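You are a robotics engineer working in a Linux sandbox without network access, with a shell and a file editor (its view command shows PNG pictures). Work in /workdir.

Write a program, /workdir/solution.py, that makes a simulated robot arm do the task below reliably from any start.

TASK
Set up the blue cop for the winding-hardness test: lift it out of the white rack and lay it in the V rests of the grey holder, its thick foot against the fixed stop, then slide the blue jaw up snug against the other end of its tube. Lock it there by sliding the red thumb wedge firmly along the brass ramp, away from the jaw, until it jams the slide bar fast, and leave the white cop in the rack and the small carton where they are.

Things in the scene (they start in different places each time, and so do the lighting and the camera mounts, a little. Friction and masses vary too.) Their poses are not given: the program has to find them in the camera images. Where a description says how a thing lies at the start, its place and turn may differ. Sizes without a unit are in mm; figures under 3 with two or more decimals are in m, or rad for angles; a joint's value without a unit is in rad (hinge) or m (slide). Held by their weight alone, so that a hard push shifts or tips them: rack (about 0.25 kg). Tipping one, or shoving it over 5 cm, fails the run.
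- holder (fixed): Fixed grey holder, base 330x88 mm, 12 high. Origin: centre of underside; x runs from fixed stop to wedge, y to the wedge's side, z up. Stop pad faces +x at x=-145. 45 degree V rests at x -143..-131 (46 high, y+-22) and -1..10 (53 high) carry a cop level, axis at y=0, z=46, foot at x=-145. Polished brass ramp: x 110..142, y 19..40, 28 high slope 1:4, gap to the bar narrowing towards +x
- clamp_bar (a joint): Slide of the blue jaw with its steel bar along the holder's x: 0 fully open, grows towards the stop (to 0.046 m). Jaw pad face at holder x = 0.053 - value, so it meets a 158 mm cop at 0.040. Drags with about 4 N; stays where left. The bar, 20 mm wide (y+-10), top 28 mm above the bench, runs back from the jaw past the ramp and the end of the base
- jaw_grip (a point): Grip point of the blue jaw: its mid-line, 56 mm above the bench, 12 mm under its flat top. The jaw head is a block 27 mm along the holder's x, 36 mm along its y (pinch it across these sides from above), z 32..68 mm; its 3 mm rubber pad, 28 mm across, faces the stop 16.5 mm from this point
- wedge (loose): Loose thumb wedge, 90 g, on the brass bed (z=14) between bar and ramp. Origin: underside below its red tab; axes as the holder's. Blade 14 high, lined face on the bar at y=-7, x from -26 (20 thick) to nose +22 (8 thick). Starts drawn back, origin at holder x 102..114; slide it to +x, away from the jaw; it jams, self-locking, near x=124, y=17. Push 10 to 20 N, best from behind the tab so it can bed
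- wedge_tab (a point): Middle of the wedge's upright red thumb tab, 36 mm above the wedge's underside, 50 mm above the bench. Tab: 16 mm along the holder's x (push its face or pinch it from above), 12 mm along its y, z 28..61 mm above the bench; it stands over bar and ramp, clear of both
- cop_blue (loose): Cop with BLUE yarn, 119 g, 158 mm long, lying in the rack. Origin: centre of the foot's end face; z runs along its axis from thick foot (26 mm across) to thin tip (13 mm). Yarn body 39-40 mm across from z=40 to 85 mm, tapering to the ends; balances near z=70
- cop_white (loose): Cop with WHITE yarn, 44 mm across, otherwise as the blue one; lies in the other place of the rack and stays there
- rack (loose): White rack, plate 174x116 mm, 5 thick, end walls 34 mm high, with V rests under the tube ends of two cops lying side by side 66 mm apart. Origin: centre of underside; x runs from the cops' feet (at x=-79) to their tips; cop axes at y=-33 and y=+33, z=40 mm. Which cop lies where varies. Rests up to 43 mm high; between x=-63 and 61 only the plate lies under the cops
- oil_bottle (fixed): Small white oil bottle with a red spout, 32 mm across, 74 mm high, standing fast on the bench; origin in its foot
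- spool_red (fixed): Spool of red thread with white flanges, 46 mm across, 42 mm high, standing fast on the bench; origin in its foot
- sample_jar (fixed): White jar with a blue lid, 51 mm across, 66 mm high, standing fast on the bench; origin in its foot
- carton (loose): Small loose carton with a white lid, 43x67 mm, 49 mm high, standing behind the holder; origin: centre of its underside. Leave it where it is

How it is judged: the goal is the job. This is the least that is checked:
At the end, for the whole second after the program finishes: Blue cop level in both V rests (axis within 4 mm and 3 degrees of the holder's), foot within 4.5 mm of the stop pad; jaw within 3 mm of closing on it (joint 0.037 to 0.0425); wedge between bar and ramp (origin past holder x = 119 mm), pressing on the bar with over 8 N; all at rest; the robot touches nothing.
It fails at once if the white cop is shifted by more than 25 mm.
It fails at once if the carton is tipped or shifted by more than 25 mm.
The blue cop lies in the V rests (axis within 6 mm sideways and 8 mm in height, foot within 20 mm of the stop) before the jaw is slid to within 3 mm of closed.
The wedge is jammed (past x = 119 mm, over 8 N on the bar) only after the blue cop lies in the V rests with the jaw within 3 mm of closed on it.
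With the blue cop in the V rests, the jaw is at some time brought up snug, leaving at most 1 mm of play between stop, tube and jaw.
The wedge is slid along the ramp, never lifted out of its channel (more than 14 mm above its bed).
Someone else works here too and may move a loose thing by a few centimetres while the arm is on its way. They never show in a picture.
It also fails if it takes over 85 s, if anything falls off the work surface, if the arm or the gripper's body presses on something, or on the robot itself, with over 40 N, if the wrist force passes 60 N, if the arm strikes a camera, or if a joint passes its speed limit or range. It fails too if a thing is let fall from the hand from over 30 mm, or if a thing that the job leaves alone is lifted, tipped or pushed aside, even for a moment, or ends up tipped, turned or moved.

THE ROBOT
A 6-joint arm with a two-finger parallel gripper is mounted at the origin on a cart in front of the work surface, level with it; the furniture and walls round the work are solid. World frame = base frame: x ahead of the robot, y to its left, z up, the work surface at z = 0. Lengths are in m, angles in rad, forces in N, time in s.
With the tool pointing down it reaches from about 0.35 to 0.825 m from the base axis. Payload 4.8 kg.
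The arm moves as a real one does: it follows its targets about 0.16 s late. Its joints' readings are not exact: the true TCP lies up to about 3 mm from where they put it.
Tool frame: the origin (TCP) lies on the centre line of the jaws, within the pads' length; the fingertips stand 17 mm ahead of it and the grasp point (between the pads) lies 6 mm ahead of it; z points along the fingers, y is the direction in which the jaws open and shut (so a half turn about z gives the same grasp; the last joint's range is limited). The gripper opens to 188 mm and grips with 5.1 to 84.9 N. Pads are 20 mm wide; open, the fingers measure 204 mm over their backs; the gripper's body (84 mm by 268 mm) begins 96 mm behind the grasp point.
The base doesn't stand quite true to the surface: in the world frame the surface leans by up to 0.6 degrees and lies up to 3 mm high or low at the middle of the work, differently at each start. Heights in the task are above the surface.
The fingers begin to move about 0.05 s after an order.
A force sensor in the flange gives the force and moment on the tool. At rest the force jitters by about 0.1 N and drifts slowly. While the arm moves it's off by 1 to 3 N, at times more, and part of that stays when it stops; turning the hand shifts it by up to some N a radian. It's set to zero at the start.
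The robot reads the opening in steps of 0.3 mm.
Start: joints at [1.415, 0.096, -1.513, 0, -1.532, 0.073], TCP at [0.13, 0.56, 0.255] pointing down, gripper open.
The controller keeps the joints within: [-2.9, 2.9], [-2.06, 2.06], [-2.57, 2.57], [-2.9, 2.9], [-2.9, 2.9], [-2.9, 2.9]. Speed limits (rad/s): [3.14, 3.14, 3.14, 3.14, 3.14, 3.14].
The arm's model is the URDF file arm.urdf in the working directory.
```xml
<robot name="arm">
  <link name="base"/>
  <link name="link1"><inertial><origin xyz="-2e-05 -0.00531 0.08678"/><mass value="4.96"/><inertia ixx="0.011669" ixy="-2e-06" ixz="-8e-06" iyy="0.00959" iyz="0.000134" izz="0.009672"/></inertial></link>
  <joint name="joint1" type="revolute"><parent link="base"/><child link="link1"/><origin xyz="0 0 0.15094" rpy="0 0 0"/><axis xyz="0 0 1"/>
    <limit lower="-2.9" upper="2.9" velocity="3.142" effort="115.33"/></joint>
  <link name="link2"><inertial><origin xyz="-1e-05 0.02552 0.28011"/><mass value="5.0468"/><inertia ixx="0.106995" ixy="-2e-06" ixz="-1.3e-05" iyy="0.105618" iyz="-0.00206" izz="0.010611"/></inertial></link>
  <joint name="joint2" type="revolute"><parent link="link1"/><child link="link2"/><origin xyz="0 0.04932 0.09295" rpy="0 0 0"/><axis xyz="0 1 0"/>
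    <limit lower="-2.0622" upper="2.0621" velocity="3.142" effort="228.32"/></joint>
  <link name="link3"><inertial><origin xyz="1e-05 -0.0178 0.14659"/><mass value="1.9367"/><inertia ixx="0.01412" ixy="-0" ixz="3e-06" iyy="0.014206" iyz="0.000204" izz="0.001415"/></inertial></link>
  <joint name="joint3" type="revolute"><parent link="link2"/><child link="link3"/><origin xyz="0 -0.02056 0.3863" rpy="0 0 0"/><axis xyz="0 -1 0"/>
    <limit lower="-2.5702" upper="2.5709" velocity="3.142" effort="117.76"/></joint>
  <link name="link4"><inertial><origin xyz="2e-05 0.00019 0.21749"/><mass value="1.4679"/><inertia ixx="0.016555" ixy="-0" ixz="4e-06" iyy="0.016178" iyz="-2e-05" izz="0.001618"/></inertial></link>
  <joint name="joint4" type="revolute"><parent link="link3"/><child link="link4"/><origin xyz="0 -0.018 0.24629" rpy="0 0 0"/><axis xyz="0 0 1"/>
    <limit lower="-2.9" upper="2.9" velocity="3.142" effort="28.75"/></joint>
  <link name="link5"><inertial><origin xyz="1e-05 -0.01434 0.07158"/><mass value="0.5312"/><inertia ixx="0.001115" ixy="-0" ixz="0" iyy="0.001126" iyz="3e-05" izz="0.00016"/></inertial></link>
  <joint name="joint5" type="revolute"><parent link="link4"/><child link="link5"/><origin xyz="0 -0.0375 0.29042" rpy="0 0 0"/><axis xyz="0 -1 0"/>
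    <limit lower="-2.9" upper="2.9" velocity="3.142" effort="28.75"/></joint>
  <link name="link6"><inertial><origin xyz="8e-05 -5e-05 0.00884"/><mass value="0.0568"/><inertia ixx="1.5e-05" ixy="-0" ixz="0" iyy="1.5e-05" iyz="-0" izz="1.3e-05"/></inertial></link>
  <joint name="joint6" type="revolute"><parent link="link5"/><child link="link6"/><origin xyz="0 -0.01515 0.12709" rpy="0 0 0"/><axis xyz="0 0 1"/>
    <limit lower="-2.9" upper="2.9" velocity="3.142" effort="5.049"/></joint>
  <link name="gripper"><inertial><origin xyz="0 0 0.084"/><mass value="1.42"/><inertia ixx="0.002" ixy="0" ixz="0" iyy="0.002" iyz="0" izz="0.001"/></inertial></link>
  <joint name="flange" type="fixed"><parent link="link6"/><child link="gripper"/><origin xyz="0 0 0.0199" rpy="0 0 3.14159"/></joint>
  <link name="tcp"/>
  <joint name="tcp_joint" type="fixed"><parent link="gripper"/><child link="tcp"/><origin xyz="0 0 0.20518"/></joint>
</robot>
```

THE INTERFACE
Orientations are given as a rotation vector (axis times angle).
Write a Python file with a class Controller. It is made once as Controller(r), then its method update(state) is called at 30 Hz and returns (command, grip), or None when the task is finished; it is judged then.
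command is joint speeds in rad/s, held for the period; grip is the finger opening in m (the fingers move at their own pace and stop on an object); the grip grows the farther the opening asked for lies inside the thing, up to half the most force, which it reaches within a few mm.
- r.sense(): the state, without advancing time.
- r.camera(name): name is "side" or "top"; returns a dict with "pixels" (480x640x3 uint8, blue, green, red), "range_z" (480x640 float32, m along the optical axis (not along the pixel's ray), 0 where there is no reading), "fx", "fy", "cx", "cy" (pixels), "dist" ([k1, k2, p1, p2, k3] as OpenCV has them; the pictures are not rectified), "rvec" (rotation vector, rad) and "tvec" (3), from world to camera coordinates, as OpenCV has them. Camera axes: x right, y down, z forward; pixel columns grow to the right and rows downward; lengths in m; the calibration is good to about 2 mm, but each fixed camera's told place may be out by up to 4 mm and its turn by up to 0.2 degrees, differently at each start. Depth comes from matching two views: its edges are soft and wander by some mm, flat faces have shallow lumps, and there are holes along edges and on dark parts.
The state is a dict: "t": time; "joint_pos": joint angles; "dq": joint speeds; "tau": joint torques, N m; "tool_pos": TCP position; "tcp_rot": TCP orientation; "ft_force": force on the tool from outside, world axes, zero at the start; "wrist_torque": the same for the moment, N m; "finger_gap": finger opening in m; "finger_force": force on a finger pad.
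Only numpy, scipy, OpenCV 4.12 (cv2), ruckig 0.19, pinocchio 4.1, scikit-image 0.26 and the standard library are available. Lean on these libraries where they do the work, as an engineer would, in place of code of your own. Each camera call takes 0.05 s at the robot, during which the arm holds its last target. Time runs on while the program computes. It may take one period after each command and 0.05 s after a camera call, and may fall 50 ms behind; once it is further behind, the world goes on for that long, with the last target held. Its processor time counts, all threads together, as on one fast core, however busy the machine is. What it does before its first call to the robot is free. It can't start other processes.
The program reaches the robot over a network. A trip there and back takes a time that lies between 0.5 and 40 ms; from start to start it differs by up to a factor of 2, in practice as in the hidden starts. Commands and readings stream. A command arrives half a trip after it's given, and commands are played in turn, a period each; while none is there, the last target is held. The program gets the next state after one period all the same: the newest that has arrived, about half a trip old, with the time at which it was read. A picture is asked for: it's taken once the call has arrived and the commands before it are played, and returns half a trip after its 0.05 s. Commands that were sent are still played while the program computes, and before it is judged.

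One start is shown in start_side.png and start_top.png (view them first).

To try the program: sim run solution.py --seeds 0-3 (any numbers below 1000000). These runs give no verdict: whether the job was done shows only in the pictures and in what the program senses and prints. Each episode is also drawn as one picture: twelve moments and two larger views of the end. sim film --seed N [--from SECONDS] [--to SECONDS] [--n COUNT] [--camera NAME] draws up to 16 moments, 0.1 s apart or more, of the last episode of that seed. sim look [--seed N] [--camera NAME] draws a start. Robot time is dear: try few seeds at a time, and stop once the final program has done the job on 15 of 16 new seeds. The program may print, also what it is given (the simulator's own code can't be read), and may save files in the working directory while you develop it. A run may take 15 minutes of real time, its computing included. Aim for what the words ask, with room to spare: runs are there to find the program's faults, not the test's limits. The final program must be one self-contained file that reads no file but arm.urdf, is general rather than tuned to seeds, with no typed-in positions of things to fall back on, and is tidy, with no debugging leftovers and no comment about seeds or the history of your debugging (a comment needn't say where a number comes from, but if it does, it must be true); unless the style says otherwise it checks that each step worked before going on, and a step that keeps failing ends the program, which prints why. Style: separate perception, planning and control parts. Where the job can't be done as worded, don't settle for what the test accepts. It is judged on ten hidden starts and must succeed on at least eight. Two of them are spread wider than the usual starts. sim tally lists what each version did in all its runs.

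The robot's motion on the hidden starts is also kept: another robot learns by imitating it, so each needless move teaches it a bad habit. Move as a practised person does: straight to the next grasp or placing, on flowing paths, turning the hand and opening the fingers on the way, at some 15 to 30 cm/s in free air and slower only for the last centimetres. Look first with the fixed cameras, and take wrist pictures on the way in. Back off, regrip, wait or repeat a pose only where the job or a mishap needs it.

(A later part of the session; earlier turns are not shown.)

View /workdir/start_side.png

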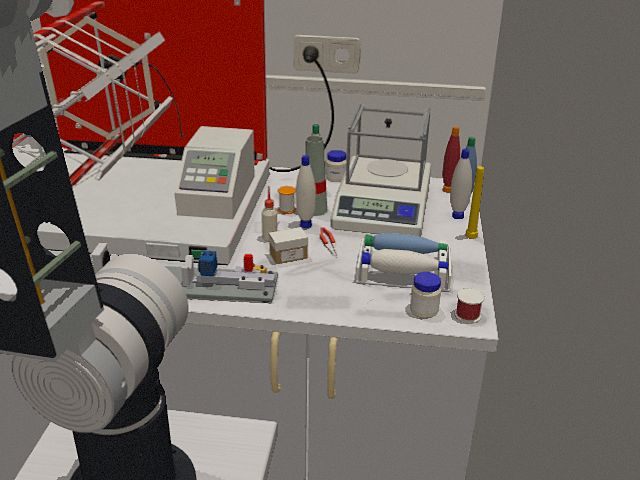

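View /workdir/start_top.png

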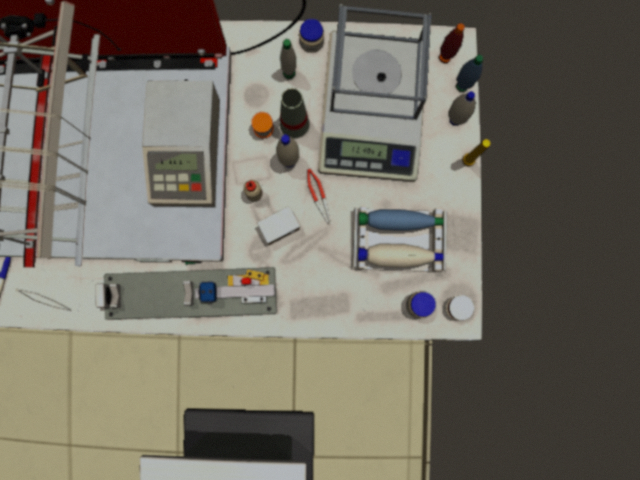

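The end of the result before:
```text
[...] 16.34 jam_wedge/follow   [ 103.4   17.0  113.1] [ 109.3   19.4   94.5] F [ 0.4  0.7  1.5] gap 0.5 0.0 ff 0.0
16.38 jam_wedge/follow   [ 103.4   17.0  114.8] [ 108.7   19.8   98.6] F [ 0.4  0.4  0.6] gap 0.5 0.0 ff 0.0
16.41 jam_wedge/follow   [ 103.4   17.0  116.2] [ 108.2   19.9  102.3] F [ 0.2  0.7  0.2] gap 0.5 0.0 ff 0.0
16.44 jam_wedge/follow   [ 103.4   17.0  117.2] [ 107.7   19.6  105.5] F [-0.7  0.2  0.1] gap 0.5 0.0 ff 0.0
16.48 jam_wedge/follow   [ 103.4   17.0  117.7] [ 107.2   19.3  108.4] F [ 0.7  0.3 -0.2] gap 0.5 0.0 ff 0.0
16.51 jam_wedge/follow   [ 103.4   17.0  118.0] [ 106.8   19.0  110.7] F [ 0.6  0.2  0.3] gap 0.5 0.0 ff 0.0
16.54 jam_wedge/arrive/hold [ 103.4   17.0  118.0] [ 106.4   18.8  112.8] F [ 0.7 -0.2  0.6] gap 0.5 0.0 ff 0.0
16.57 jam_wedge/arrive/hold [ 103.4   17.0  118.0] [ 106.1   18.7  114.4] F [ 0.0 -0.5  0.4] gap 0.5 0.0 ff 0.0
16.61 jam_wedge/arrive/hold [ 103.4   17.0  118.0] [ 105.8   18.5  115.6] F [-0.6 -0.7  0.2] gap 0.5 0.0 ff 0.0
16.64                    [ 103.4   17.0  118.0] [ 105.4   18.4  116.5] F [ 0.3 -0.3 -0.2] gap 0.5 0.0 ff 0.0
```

```bash
cd /workdir; cat > dev/j1.py <<'E'
import sys,os; sys.path.insert(0,'/workdir'); os.chdir('/workdir')
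import pickle,numpy as np, solution as S, pinocchio as pin
np.set_printoptions(suppress=True,linewidth=200,precision=1,floatmode='fixed',sign=' ')
d=pickle.load(open('data/r%03d.pkl'%int(sys.argv[1]),'rb')); K=S.Kinematics(); H=S.Holder(**d['holder'])
for l in d['log'][::int(sys.argv[4])]:
  if float(sys.argv[2])<l['t']<float(sys.argv[3]):
    q=K.solve(l['tgt'],l['q']); J=pin.computeFrameJacobian(K.model,K.data,q,K.tcp,pin.LOCAL_WORLD_ALIGNED)
    print('%.2f'%l['t'],l['ph'][:16].ljust(16),'trim',(J@l['trim'])[:3]@H.axes*1e3,'qerr',(q+l['trim']-l['q'])*1e3,'F',l['F']@H.axes,'tau',J.T@np.r_[l['F'],0,0,0])
E
python dev/j1.py 0 7.5 16.7 4
```

```text
7.54 lay_cop/follow   trim [-0.3  0.5 -4.7] qerr [ 30.3  34.5 -18.2   1.0  43.0  31.1] F [-0.4 -0.0 -0.6] tau [ 0.2  0.3 -0.2  0.2  0.0  0.0]
7.67 lay_cop/follow   trim [-0.4  0.3 -4.7] qerr [  9.4  37.0 -28.2   3.1  58.2  10.5] F [ 0.1  1.1 -0.5] tau [-0.2  0.1  0.3 -0.1  0.3 -0.0]
7.81 lay_cop/follow   trim [-0.7  0.2 -4.6] qerr [  1.9  30.7 -22.9   4.4  51.3   2.8] F [ 0.6 -1.2 -1.4] tau [-0.2  0.9 -1.5  0.0 -0.5  0.0]
7.94 lay_cop/follow   trim [-1.0  0.3 -4.4] qerr [  0.3  21.1 -13.4   5.1  34.5   0.7] F [ 0.4 -0.6 -1.7] tau [-0.1  0.9 -1.2  0.0 -0.2  0.0]
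8.07 lay_cop/press    trim [-1.1  0.3 -4.3] qerr [-0.1 12.9 -6.3  5.4 19.4  0.2] F [-0.7 -0.4  1.1] tau [ 0.4 -0.5  0.4  0.2 -0.1  0.0]
8.21 lay_cop/press    trim [-1.1  0.3 -4.3] qerr [-0.4  9.4 -3.8  5.3 14.1 -4.9] F [-1.0 -0.5  0.6] tau [ 0.5 -0.2  0.2  0.3 -0.1  0.0]
8.34 lay_cop/press    trim [-1.1  0.3 -4.3] qerr [ 2.9  7.8 -1.2  5.3 12.9  3.1] F [-0.4 -6.3 12.2] tau [ 0.7 -4.5  2.6  0.2 -2.1 -0.0]
8.47 lay_cop/press    trim [-1.1  0.3 -4.3] qerr [  4.0   6.9   0.1   5.8  10.8   4.4] F [ 1.6 -4.8 13.7] tau [-0.3 -5.4  3.8 -0.6 -1.8 -0.0]
8.61 lay_cop/press    trim [-1.1  0.3 -4.3] qerr [ 3.0  6.1  1.5  5.7  7.7  4.0] F [ 1.0 -3.7  8.8] tau [-0.1 -3.3  2.1 -0.3 -1.4  0.0]
8.74 lay_cop/press    trim [-1.1  0.3 -4.3] qerr [ 4.4  6.0  2.5  5.9  6.6  5.2] F [ 1.7 -3.1  8.3] tau [-0.5 -3.2  2.1 -0.6 -1.2  0.0]
8.88 lay_cop/press    trim [-1.1  0.3 -4.3] qerr [ 6.6  6.0  3.5  5.9  5.6  7.2] F [ 2.0 -2.9  8.3] tau [-0.6 -3.2  2.2 -0.7 -1.2 -0.0]
9.01 lay_cop/press    trim [-1.1  0.3 -4.3] qerr [ 8.8  6.0  4.5  5.9  4.6  9.1] F [ 2.0 -3.1  8.5] tau [-0.6 -3.3  2.2 -0.7 -1.2 -0.0]
9.14 lay_cop/press    trim [-1.1  0.3 -4.3] qerr [ 10.3   5.9   5.5   6.5   3.6   9.7] F [ 3.1 -2.5  7.7] tau [-1.2 -2.9  1.9 -1.0 -1.2 -0.0]
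9.28 lay_cop/press    trim [-1.1  0.3 -4.3] qerr [ 10.3   6.1   6.3   6.5   2.4   9.7] F [ 2.4 -0.8  5.5] tau [-1.0 -2.2  1.8 -0.9 -0.5 -0.0]
9.41 lay_cop/press    trim [-1.2  0.3 -4.3] qerr [ 8.4  5.6  5.8  5.9  2.0  7.0] F [ 0.5 -1.5  1.7] tau [-0.1 -0.5 -0.1 -0.0 -0.5 -0.0]
9.54 lay_cop/hold     trim [-1.2  0.3 -4.3] qerr [  5.1   4.8   4.1  10.0   3.6   3.3] F [ 6.2 -1.1  0.3] tau [-2.7  0.4 -1.5 -1.8 -1.0  0.0]
9.68 close_jaw/follow trim [-0.9  0.2 -3.9] qerr [-7.4  1.2  3.7  4.8 -8.3 -5.3] F [-3.5 -0.3  1.7] tau [ 1.6 -0.9  1.2  1.0  0.3  0.0]
9.81 close_jaw/follow trim [-0.4  0.1 -3.6] qerr [-10.1 -14.9  12.8   5.5 -34.3  -6.9] F [ 0.2  0.3  0.7] tau [-0.1 -0.4  0.5 -0.1  0.1 -0.0]
9.94 close_jaw/follow trim [-0.3  0.3 -3.5] qerr [-30.7 -29.8  18.6   5.8 -47.6 -23.7] F [ 0.5  0.2 -0.2] tau [-0.2  0.1 -0.1 -0.1  0.0  0.0]
10.07 close_jaw/follow trim [-0.3  0.3 -3.6] qerr [-58.3 -28.0  10.1   5.4 -39.6 -52.3] F [-0.6  0.5  1.7] tau [ 0.2 -0.8  1.2  0.1  0.2  0.0]
10.21 close_jaw/follow trim [-0.5  0.5 -3.4] qerr [-87.3 -17.8  -0.6   5.7 -19.5 -83.6] F [-0.6  0.1  2.1] tau [ 0.3 -1.0  1.2  0.1  0.1 -0.0]
10.34 close_jaw/follow trim [-0.5  0.6 -3.0] qerr [-89.4  -4.0  -4.7   6.0  -2.2 -86.8] F [-0.6  0.1  1.9] tau [ 0.3 -0.9  1.1  0.1  0.1  0.0]
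10.47 close_jaw/follow trim [-0.6  0.1 -2.9] qerr [-74.4   6.8  -9.1   6.5   9.5 -72.5] F [ 0.3 -0.6  1.0] tau [-0.2 -0.4  0.2 -0.1 -0.2  0.0]
10.61 close_jaw/follow trim [-0.6 -0.5 -3.2] qerr [-48.3  16.8 -17.4   6.0  26.5 -48.7] F [ 0.5  0.7  1.2] tau [-0.2 -0.7  1.0 -0.3  0.3  0.0]
10.74 close_jaw/follow trim [-0.7 -1.0 -3.7] qerr [-12.3  27.7 -24.9   5.8  41.2 -18.7] F [ 0.3  1.2  2.0] tau [-0.1 -1.1  1.7 -0.2  0.4 -0.0]
10.88 close_jaw/follow trim [-0.8 -1.2 -3.7] qerr [ -0.6  29.0 -22.9   4.9  45.1  -5.3] F [-0.1 -0.4  2.1] tau [ 0.0 -0.8  0.8 -0.1 -0.2  0.0]
11.01 close_jaw/follow trim [-1.0 -1.1 -3.6] qerr [  1.0  21.3 -14.0   4.2  32.7  -1.2] F [ 0.5  0.7  1.8] tau [-0.2 -0.9  1.2 -0.3  0.2 -0.0]
11.14 close_jaw/arrive trim [-1.1 -1.0 -3.6] qerr [ 1.5 11.7 -5.5  4.0 16.3  0.2] F [-0.6 -0.2  0.7] tau [ 0.3 -0.3  0.3  0.2 -0.1  0.0]
11.28 close_jaw/pinch  trim [-1.1 -1.0 -3.6] qerr [ 1.5  6.6 -1.6  4.0  7.2  0.3] F [-0.3  0.0  0.9] tau [ 0.1 -0.4  0.4  0.0  0.0 -0.0]
11.41 close_jaw/pinch  trim [-1.1 -1.0 -3.6] qerr [ 1.4  5.3 -0.7  4.0  4.7  0.3] F [ 0.5  0.1  0.8] tau [-0.2 -0.4  0.4 -0.2  0.0 -0.0]
11.54 close_jaw/press  trim [-1.1 -1.0 -3.6] qerr [ 2.3  5.0 -0.6  4.2  3.0  1.4] F [ 1.1  0.7 -0.5] tau [-0.5  0.1  0.2 -0.4  0.3  0.0]
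11.68 close_jaw/press  trim [-1.1 -1.0 -3.6] qerr [13.4  4.2 -1.2  5.7  2.9 11.9] F [ 4.4  0.3 -1.2] tau [-2.0  0.5 -0.5 -1.4  0.1  0.0]
11.81 close_jaw/press  trim [-1.1 -1.0 -3.6] qerr [19.6  3.5 -1.4 10.7  3.1 16.9] F [ 5.4  0.1  2.5] tau [-2.4 -1.1  1.1 -1.8 -0.1 -0.0]
11.94 close_jaw/press  trim [-1.1 -1.0 -3.6] qerr [14.1  3.1 -1.7 10.1  4.0 12.0] F [ 5.2 -1.1  5.5] tau [-2.4 -2.2  1.9 -1.9 -0.5 -0.0]
12.07 close_jaw/press  trim [-1.1 -1.0 -3.6] qerr [ 5.9  2.9 -2.1  9.1  4.7  4.6] F [ 4.6 -1.4  6.5] tau [-2.1 -2.6  2.3 -1.7 -0.6  0.0]
12.21 close_jaw/press  trim [-1.1 -1.0 -3.6] qerr [ 3.4  2.5 -2.5  9.2  4.9  2.2] F [ 4.9 -1.6  7.6] tau [-2.2 -3.1  2.7 -1.9 -0.7 -0.0]
12.34 close_jaw/press  trim [-1.1 -1.0 -3.6] qerr [ 2.9  2.2 -2.8  9.2  5.0  1.6] F [ 4.9 -1.6  9.0] tau [-2.2 -3.7  3.3 -1.9 -0.7 -0.0]
12.47 close_jaw/press  trim [-1.1 -1.0 -3.6] qerr [ 2.8  1.8 -3.1  9.3  5.0  1.5] F [ 5.0 -2.1  9.9] tau [-2.3 -4.0  3.5 -2.0 -0.9  0.0]
12.61 close_jaw/press  trim [-1.1 -1.0 -3.6] qerr [ 2.8  1.4 -3.5  9.3  5.1  1.5] F [ 5.3 -2.2 10.4] tau [-2.4 -4.2  3.7 -2.1 -0.9 -0.0]
12.74 close_jaw/press  trim [-1.1 -1.0 -3.6] qerr [ 3.0  1.0 -3.8  9.9  5.1  1.5] F [ 6.6 -2.0 11.9] tau [-3.0 -4.9  4.4 -2.6 -0.9  0.0]
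12.88 close_jaw/hold   trim [-1.1 -1.0 -3.6] qerr [ 3.6  0.9 -3.8 11.0  4.9  1.6] F [10.5 -1.7 11.3] tau [-4.8 -4.6  4.1 -3.8 -0.9 -0.0]
13.01 jam_wedge/follow trim [-0.7 -0.7 -3.2] qerr [-7.9  0.5  0.5 -2.0  7.9  4.8] F [-0.6 -0.1 -2.4] tau [ 0.3  1.1 -1.2  0.3 -0.0 -0.0]
13.14 jam_wedge/follow trim [ 0.1  0.3 -2.3] qerr [-27.1   3.5   1.7  -2.9  10.5 -17.2] F [-0.7 -0.0  1.3] tau [ 0.3 -0.6  0.6  0.2  0.0 -0.0]
13.28 jam_wedge/follow trim [ 0.6  0.6 -1.7] qerr [-36.7   8.4   5.0  -1.2   6.2 -26.5] F [-1.1  0.6 -0.1] tau [ 0.5 -0.1  0.3  0.3  0.2  0.0]
13.41 jam_wedge/follow trim [ 0.7  0.8 -1.4] qerr [-34.0  16.3  10.6   2.0   6.7 -28.2] F [ 0.6 -0.2 -0.7] tau [-0.3  0.4 -0.4 -0.2 -0.1 -0.0]
13.54 jam_wedge/follow trim [ 0.6  1.2 -1.4] qerr [-30.4  23.3  14.4   3.8  11.5 -27.6] F [-0.3 -0.7 -0.2] tau [ 0.1  0.2 -0.5  0.1 -0.2  0.0]
13.68 jam_wedge/follow trim [ 0.4  1.4 -1.6] qerr [-25.8  28.2  19.8   4.7   9.4 -24.6] F [ 0.4  0.9 -0.2] tau [-0.2 -0.1  0.4 -0.1  0.3 -0.0]
13.81 jam_wedge/follow trim [ 0.2  1.3 -1.8] qerr [-24.5  27.0  20.1   5.2   7.0 -24.0] F [ 0.5  0.4  0.2] tau [-0.2 -0.2  0.3 -0.2  0.1  0.0]
13.94 jam_wedge/follow trim [-0.1  1.2 -1.9] qerr [-24.7  19.7  13.7   5.7   5.3 -24.2] F [-0.4  0.4 -0.1] tau [ 0.2 -0.0  0.2  0.1  0.1 -0.0]
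14.07 jam_wedge/follow trim [-0.4  1.1 -2.0] qerr [-14.0  10.7   5.2   6.3   4.0 -13.7] F [ 0.4  0.8  0.3] tau [-0.1 -0.3  0.7 -0.2  0.3 -0.0]
14.21 jam_wedge/press  trim [-0.3  1.1 -2.0] qerr [-12.7   8.1   2.9   6.3   3.7 -12.6] F [-0.2 -0.3 -0.2] tau [ 0.1  0.1 -0.2  0.1 -0.1  0.0]
14.34 jam_wedge/press  trim [-0.3  1.1 -2.0] qerr [-15.6   8.2   3.1   6.2   3.9 -14.6] F [-1.1  0.2 -0.9] tau [ 0.5  0.4 -0.4  0.4  0.0  0.0]
14.47 jam_wedge/press  trim [-0.3  1.1 -2.1] qerr [-14.3   7.9   2.8   6.2   3.9 -12.9] F [ 0.0 -0.1 -0.3] tau [-0.0  0.2 -0.2  0.0 -0.0  0.0]
14.61 jam_wedge/press  trim [-0.3  1.1 -2.1] qerr [-7.3  6.4  1.3  5.8  3.9 -6.2] F [-0.9  0.1  0.1] tau [ 0.4 -0.1  0.1  0.3 -0.0  0.0]
14.74 jam_wedge/press  trim [-0.3  1.1 -2.1] qerr [-4.5  5.8  0.7  5.0  4.6 -3.5] F [-0.6 -0.0 -0.1] tau [ 0.3  0.1 -0.1  0.2 -0.0 -0.0]
14.88 jam_wedge/press  trim [-0.3  1.1 -2.1] qerr [-4.3  5.7  0.5  3.6  5.3 -2.9] F [-2.1 -0.2  0.1] tau [ 1.0  0.0 -0.2  0.7 -0.2  0.0]
15.01 jam_wedge/press  trim [-0.3  1.1 -2.1] qerr [-4.9  5.8  0.3  2.0  6.1 -2.8] F [-4.9 -0.1  1.1] tau [ 2.3 -0.4  0.2  1.5 -0.2  0.0]
15.14 jam_wedge/press  trim [-0.3  1.1 -2.1] qerr [-5.5  5.9  0.1  0.4  6.8 -2.8] F [-7.7 -0.3  2.4] tau [ 3.6 -0.9  0.5  2.4 -0.4 -0.0]
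15.28 jam_wedge/press  trim [-0.3  1.1 -2.1] qerr [-6.2  6.1  0.0 -1.3  7.2 -3.8] F [-9.6 -1.7  3.9] tau [ 4.3 -1.3  0.3  2.9 -1.0  0.0]
15.41 jam_wedge/press  trim [-0.3  1.1 -2.1] qerr [-7.0  6.3 -0.0 -3.1  7.5 -3.9] F [-11.7  -2.3   6.0] tau [ 5.3 -2.2  0.9  3.4 -1.3 -0.0]
15.54 jam_wedge/hold   trim [-0.3  1.1 -2.1] qerr [-5.6  6.0 -0.5 -4.7  7.8 -2.0] F [-13.7  -3.8   7.6] tau [ 6.1 -2.7  0.7  4.0 -1.9 -0.0]
15.68 jam_wedge/hold   trim [-0.3  1.1 -2.1] qerr [-5.2  5.9 -0.7 -5.3  8.0 -1.3] F [-14.4  -3.9   8.2] tau [ 6.4 -2.9  0.8  4.2 -1.9  0.0]
15.81 jam_wedge/follow trim [ 0.5  1.0 -2.2] qerr [-0.9  2.8 -0.6 -7.1  4.8  3.3] F [-14.3  -4.0   8.0] tau [ 6.3 -2.8  0.8  4.2 -1.9 -0.0]
15.94 jam_wedge/follow trim [ 1.5  1.0 -2.4] qerr [  5.5 -13.7   9.2  -9.1 -21.1   8.7] F [-13.0  -1.1   4.2] tau [ 6.0 -1.6  0.8  4.0 -0.8  0.0]
16.07 jam_wedge/follow trim [ 1.9  1.0 -2.4] qerr [  8.4 -31.6  26.8  -7.7 -55.0   7.0] F [-5.0  0.0 -6.0] tau [ 2.4  2.9 -3.3  2.0 -0.2 -0.0]
16.21 jam_wedge/follow trim [ 1.4  1.2 -2.3] qerr [  7.4 -26.5  27.7   1.0 -47.7  11.4] F [ 0.1 -0.4 -1.8] tau [-0.1  0.9 -1.1  0.0 -0.1 -0.0]
16.34 jam_wedge/follow trim [ 0.1  1.4 -2.4] qerr [  7.0 -14.1  19.1   6.9 -38.5   7.0] F [ 0.4  0.7  1.5] tau [-0.1 -0.8  1.2 -0.2  0.3  0.0]
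16.48 jam_wedge/follow trim [-0.9  1.4 -2.4] qerr [  3.6  -4.3  10.4   8.6 -20.2   3.9] F [ 0.7  0.3 -0.2] tau [-0.3  0.0  0.1 -0.2  0.1  0.0]
16.61 jam_wedge/arrive trim [-1.1  1.4 -2.4] qerr [ 1.0  2.3  2.9  9.1 -4.3  2.0] F [-0.6 -0.7  0.2] tau [ 0.2  0.0 -0.3  0.2 -0.3 -0.0]
```

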